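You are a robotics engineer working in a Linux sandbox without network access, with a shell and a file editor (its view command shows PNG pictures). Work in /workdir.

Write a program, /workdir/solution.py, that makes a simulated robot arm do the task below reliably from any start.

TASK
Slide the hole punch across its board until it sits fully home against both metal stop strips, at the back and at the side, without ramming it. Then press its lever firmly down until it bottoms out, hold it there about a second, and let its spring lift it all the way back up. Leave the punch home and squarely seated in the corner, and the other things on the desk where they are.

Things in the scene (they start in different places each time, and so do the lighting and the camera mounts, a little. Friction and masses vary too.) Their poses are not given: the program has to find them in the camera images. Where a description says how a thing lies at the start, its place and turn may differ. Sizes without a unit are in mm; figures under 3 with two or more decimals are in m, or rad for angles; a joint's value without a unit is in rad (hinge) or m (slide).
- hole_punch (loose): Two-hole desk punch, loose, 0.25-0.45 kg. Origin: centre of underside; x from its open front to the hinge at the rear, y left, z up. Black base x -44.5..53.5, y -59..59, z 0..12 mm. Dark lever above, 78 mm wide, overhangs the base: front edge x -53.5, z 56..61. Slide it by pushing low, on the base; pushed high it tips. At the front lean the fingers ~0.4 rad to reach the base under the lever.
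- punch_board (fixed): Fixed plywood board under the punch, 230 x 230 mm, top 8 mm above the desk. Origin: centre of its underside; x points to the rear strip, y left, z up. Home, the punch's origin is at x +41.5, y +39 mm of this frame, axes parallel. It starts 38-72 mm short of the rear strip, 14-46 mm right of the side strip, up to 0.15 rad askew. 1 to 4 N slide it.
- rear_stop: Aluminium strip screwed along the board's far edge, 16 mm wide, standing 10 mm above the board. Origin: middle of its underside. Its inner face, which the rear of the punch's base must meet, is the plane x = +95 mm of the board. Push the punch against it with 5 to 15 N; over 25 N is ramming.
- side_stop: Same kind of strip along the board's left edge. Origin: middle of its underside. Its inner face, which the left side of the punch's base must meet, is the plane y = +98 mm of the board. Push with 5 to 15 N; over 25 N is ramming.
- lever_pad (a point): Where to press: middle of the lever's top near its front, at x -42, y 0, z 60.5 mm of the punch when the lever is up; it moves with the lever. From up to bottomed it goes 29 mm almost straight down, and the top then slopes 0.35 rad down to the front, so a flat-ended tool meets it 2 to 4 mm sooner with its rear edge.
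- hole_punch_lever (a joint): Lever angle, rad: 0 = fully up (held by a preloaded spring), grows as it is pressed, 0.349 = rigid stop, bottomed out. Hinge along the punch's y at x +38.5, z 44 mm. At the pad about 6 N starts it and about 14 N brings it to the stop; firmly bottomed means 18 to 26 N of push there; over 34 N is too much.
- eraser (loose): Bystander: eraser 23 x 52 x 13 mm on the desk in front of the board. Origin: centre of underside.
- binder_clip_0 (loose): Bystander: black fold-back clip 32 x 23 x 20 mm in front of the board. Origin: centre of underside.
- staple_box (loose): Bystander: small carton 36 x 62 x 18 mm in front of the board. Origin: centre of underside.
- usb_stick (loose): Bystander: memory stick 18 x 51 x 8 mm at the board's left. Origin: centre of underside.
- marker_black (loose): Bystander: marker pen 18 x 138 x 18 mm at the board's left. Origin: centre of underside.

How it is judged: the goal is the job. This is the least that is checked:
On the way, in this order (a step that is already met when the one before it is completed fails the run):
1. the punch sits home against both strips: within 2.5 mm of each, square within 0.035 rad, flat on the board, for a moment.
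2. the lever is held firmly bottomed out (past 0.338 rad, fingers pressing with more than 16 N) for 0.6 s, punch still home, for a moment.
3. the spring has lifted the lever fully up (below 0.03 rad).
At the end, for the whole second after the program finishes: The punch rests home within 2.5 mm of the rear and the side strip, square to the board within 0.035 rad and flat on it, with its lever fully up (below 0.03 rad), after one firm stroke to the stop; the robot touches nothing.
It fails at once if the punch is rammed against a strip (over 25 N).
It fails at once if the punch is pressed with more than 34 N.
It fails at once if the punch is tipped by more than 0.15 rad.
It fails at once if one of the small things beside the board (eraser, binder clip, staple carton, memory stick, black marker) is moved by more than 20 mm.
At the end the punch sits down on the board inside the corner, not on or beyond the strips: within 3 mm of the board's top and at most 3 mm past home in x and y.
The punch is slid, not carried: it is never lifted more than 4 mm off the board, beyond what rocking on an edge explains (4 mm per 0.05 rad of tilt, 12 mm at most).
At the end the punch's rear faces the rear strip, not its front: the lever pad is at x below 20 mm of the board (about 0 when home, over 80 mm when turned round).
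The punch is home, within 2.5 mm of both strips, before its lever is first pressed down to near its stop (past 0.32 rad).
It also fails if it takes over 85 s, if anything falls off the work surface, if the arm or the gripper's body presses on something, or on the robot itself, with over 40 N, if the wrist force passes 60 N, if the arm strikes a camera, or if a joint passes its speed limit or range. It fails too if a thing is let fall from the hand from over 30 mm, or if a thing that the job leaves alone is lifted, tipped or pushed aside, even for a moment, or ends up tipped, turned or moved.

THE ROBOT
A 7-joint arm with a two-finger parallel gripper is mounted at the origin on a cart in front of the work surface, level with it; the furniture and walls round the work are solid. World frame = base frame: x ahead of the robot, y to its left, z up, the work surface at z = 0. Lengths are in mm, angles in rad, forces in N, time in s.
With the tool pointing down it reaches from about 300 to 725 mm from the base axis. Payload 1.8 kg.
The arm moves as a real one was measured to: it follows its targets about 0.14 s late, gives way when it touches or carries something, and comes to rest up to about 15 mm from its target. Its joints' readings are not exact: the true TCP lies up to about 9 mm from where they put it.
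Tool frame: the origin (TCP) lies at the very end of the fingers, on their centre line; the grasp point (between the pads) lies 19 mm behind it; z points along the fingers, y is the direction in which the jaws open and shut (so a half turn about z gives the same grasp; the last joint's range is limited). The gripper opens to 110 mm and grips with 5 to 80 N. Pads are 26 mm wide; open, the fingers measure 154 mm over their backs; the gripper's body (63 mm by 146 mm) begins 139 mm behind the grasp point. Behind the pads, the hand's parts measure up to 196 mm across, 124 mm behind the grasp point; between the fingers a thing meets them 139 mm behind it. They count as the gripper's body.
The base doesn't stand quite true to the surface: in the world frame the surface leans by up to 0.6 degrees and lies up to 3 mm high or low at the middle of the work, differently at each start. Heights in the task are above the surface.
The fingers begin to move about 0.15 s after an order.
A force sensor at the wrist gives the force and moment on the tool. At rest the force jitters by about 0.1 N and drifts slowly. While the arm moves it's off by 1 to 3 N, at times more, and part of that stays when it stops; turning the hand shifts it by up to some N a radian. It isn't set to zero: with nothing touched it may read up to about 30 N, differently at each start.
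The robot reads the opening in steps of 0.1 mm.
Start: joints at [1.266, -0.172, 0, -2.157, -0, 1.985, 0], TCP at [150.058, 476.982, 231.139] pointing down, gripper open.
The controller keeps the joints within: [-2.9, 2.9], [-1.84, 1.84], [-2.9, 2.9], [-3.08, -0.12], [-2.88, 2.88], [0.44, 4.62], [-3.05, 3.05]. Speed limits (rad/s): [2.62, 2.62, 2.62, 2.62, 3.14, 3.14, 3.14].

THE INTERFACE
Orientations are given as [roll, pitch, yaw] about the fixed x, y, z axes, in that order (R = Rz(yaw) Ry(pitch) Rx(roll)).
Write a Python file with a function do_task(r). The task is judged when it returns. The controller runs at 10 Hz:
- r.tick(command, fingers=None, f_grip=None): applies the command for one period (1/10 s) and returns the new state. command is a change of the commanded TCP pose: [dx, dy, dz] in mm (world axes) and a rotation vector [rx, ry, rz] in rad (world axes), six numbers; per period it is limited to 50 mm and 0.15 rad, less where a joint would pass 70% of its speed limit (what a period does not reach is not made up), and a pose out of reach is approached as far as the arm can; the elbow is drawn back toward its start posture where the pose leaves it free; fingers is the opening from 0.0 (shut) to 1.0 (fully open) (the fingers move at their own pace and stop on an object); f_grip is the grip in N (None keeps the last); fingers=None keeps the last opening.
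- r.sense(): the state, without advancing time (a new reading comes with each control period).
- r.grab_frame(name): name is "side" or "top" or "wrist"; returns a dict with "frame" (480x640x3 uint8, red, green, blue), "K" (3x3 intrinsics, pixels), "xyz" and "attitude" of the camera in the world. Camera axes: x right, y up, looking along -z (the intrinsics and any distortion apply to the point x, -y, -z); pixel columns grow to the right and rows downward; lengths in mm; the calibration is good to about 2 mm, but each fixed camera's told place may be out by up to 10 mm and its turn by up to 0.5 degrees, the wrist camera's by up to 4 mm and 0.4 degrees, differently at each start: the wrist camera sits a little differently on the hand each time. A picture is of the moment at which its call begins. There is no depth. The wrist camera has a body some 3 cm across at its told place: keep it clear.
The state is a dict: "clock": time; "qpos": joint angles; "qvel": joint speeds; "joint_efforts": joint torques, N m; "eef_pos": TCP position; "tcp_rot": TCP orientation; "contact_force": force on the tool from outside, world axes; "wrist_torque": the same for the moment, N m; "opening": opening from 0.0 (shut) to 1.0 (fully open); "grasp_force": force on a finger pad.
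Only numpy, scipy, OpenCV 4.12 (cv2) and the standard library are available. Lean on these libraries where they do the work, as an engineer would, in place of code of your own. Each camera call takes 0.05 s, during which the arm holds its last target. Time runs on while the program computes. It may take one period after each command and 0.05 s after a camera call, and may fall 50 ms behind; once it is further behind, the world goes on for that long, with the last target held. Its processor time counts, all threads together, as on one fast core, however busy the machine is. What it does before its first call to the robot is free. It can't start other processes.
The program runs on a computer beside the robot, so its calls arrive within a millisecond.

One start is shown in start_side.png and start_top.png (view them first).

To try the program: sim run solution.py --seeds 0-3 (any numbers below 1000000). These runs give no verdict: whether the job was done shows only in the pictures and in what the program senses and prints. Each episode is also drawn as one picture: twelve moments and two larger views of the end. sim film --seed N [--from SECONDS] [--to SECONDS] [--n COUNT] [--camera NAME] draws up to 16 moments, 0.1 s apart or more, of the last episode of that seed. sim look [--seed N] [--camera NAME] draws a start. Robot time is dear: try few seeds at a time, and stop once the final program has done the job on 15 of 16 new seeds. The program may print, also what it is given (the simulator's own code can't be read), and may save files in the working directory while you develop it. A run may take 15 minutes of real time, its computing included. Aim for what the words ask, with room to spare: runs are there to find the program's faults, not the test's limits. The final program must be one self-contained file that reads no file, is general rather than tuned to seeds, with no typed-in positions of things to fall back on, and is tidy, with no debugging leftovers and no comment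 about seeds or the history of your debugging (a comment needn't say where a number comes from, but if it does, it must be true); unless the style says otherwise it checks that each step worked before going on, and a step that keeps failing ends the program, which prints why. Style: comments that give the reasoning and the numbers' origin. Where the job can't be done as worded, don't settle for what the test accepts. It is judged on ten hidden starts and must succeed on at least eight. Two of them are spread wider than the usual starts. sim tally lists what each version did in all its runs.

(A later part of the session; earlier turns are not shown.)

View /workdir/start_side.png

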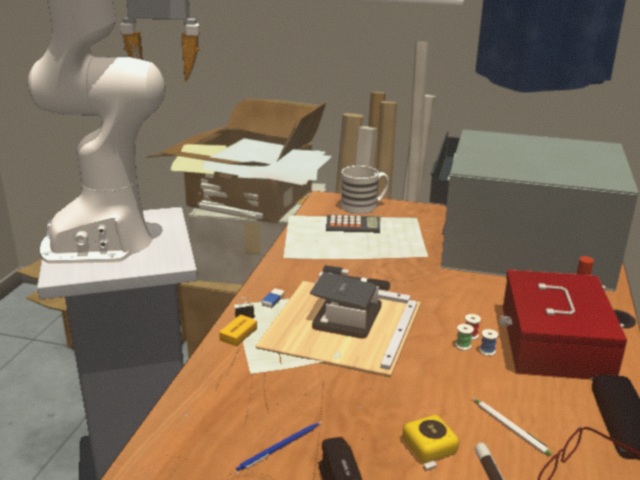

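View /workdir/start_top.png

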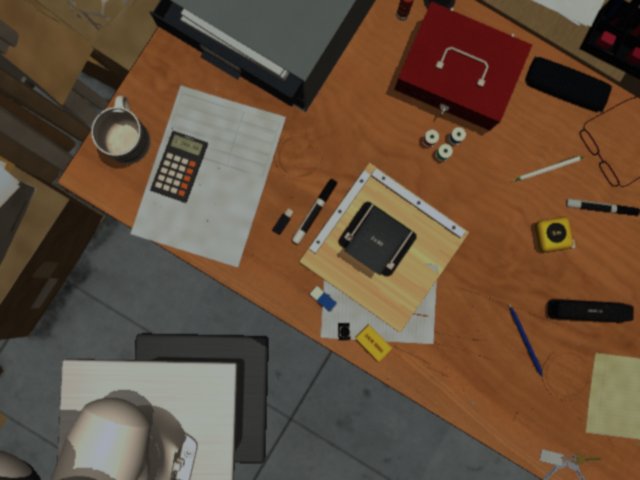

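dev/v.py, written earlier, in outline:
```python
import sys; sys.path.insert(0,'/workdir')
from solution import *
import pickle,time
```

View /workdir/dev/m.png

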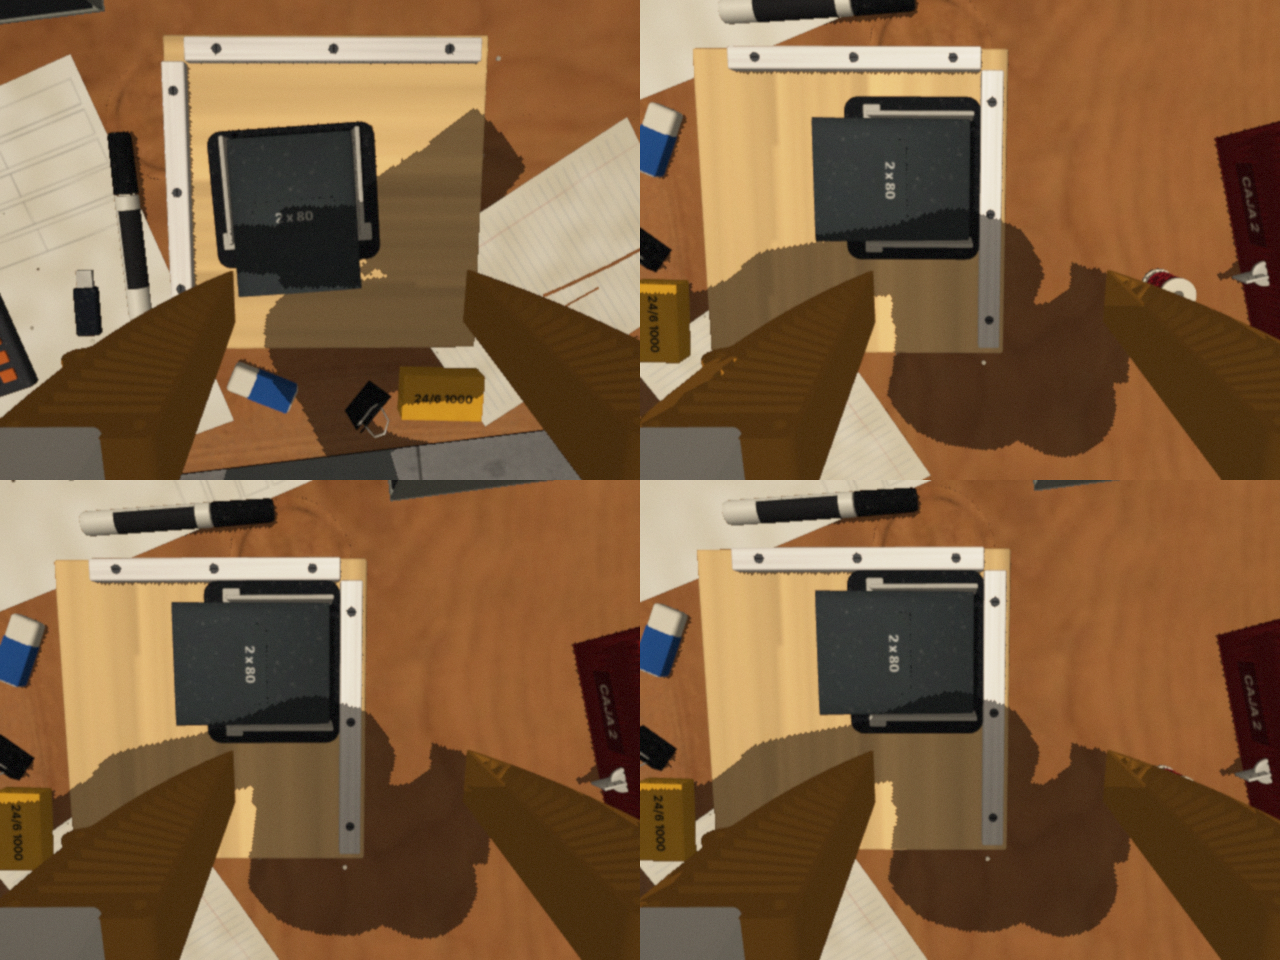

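```bash
cd /workdir; cat > dev/t.py <<'E'
from v import *
log,fr=pickle.load(open('dev/run_150238.pkl','rb'))
R=turn(-.64).inv()
for l in log:
    if 8<l['clock']<15.5 and round(l['clock']*10)%3==0: print('%.1f'%l['clock'],R.apply(l['goal']+l['trim'][:3]-l['eef_pos']).round(1),(R.apply(l['trim'][3:])*1e3).round(),l['qpos'])
E
python3 dev/t.py
```

```text
8.1 [ 6.3 -3.9 -4.1] [ 0. -5. -3.] [-0.466 -0.093 -0.153 -2.805 -0.111  2.961  0.136]
8.4 [ 5.1 -3.4 -4.3] [-1. -5.  3.] [-0.476 -0.078 -0.144 -2.805 -0.1    2.977  0.118]
8.7 [ 3.4 -3.2 -5.4] [-0. -5.  3.] [-0.486 -0.065 -0.133 -2.805 -0.094  2.991  0.111]
9.0 [ 1.7 -3.  -7.2] [ 0. -4.  2.] [-0.495 -0.064 -0.123 -2.805 -0.09   2.992  0.108]
9.3 [ 0.  -2.8  0.5] [ 0. -3.  1.] [-0.504 -0.064 -0.113 -2.805 -0.089  2.992  0.108]
9.6 [-1.7 -2.7  2.2] [ 1. -2.  0.] [-0.512 -0.064 -0.105 -2.805 -0.088  2.992  0.108]
9.9 [-3.2 -2.5  4. ] [ 2. -0.  1.] [-0.519 -0.065 -0.098 -2.805 -0.085  2.991  0.107]
10.2 [-4.5 -2.4  5.5] [2. 1. 2.] [-0.524 -0.066 -0.092 -2.805 -0.081  2.988  0.104]
10.5 [-5.5 -2.3  6.5] [2. 1. 2.] [-0.529 -0.068 -0.086 -2.805 -0.079  2.985  0.102]
10.8 [-6.2 -2.8  7.1] [ 2. -0.  3.] [-0.533 -0.071 -0.081 -2.805 -0.077  2.982  0.101]
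11.1 [-6.3 -3.3  7.4] [ 2. -2.  3.] [-0.537 -0.073 -0.076 -2.806 -0.075  2.98   0.099]
11.4 [-5.4 -3.2  7.4] [ 2. -4.  2.] [-0.541 -0.077 -0.073 -2.809 -0.074  2.98   0.097]
11.7 [ 1.2 -3.1  7.2] [ 2. -5.  2.] [-0.544 -0.077 -0.07  -2.81  -0.071  2.98   0.095]
12.0 [ 6.5 -3.1  6.3] [ 2. -7.  2.] [-0.547 -0.077 -0.066 -2.807 -0.068  2.98   0.092]
12.3 [ 6.9 -3.3  0.4] [ 1. -3.  2.] [-0.551 -0.077 -0.062 -2.797 -0.066  2.979  0.091]
12.6 [ 8.6 -3.1 -6.1] [-0.  5.  2.] [-0.555 -0.069 -0.057 -2.78  -0.062  2.969  0.088]
12.9 [ 9.1 -2.8 -4.7] [-0. 10.  2.] [-0.558 -0.034 -0.053 -2.753 -0.057  2.968  0.084]
13.2 [12.6 -2.7 -1.4] [1. 7. 2.] [-0.56  -0.017 -0.049 -2.734 -0.051  2.956  0.077]
13.5 [13.1 -3.4 -0.9] [ 2. -0.  0.] [-0.563 -0.006 -0.046 -2.718 -0.046  2.956  0.075]
13.8 [13.8 -3.1 -0.1] [ 3. -5.  0.] [-0.566  0.007 -0.043 -2.703 -0.042  2.956  0.073]
14.1 [13.7 -2.4  0.4] [ 3. -7.  1.] [-0.569  0.021 -0.041 -2.685 -0.039  2.956  0.069]
14.4 [12.7 -2.1  0.4] [ 3. -5.  2.] [-0.571  0.036 -0.039 -2.665 -0.037  2.955  0.067]
14.7 [12.7 -2.   0.4] [ 3. -2.  3.] [-0.573  0.052 -0.036 -2.641 -0.034  2.944  0.064]
15.0 [11.  -2.   0.4] [ 4. -1.  3.] [-0.575  0.065 -0.034 -2.62  -0.031  2.935  0.061]
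15.3 [11.1 -2.   0.4] [ 5. -1.  3.] [-0.577  0.074 -0.032 -2.607 -0.028  2.931  0.059]
```

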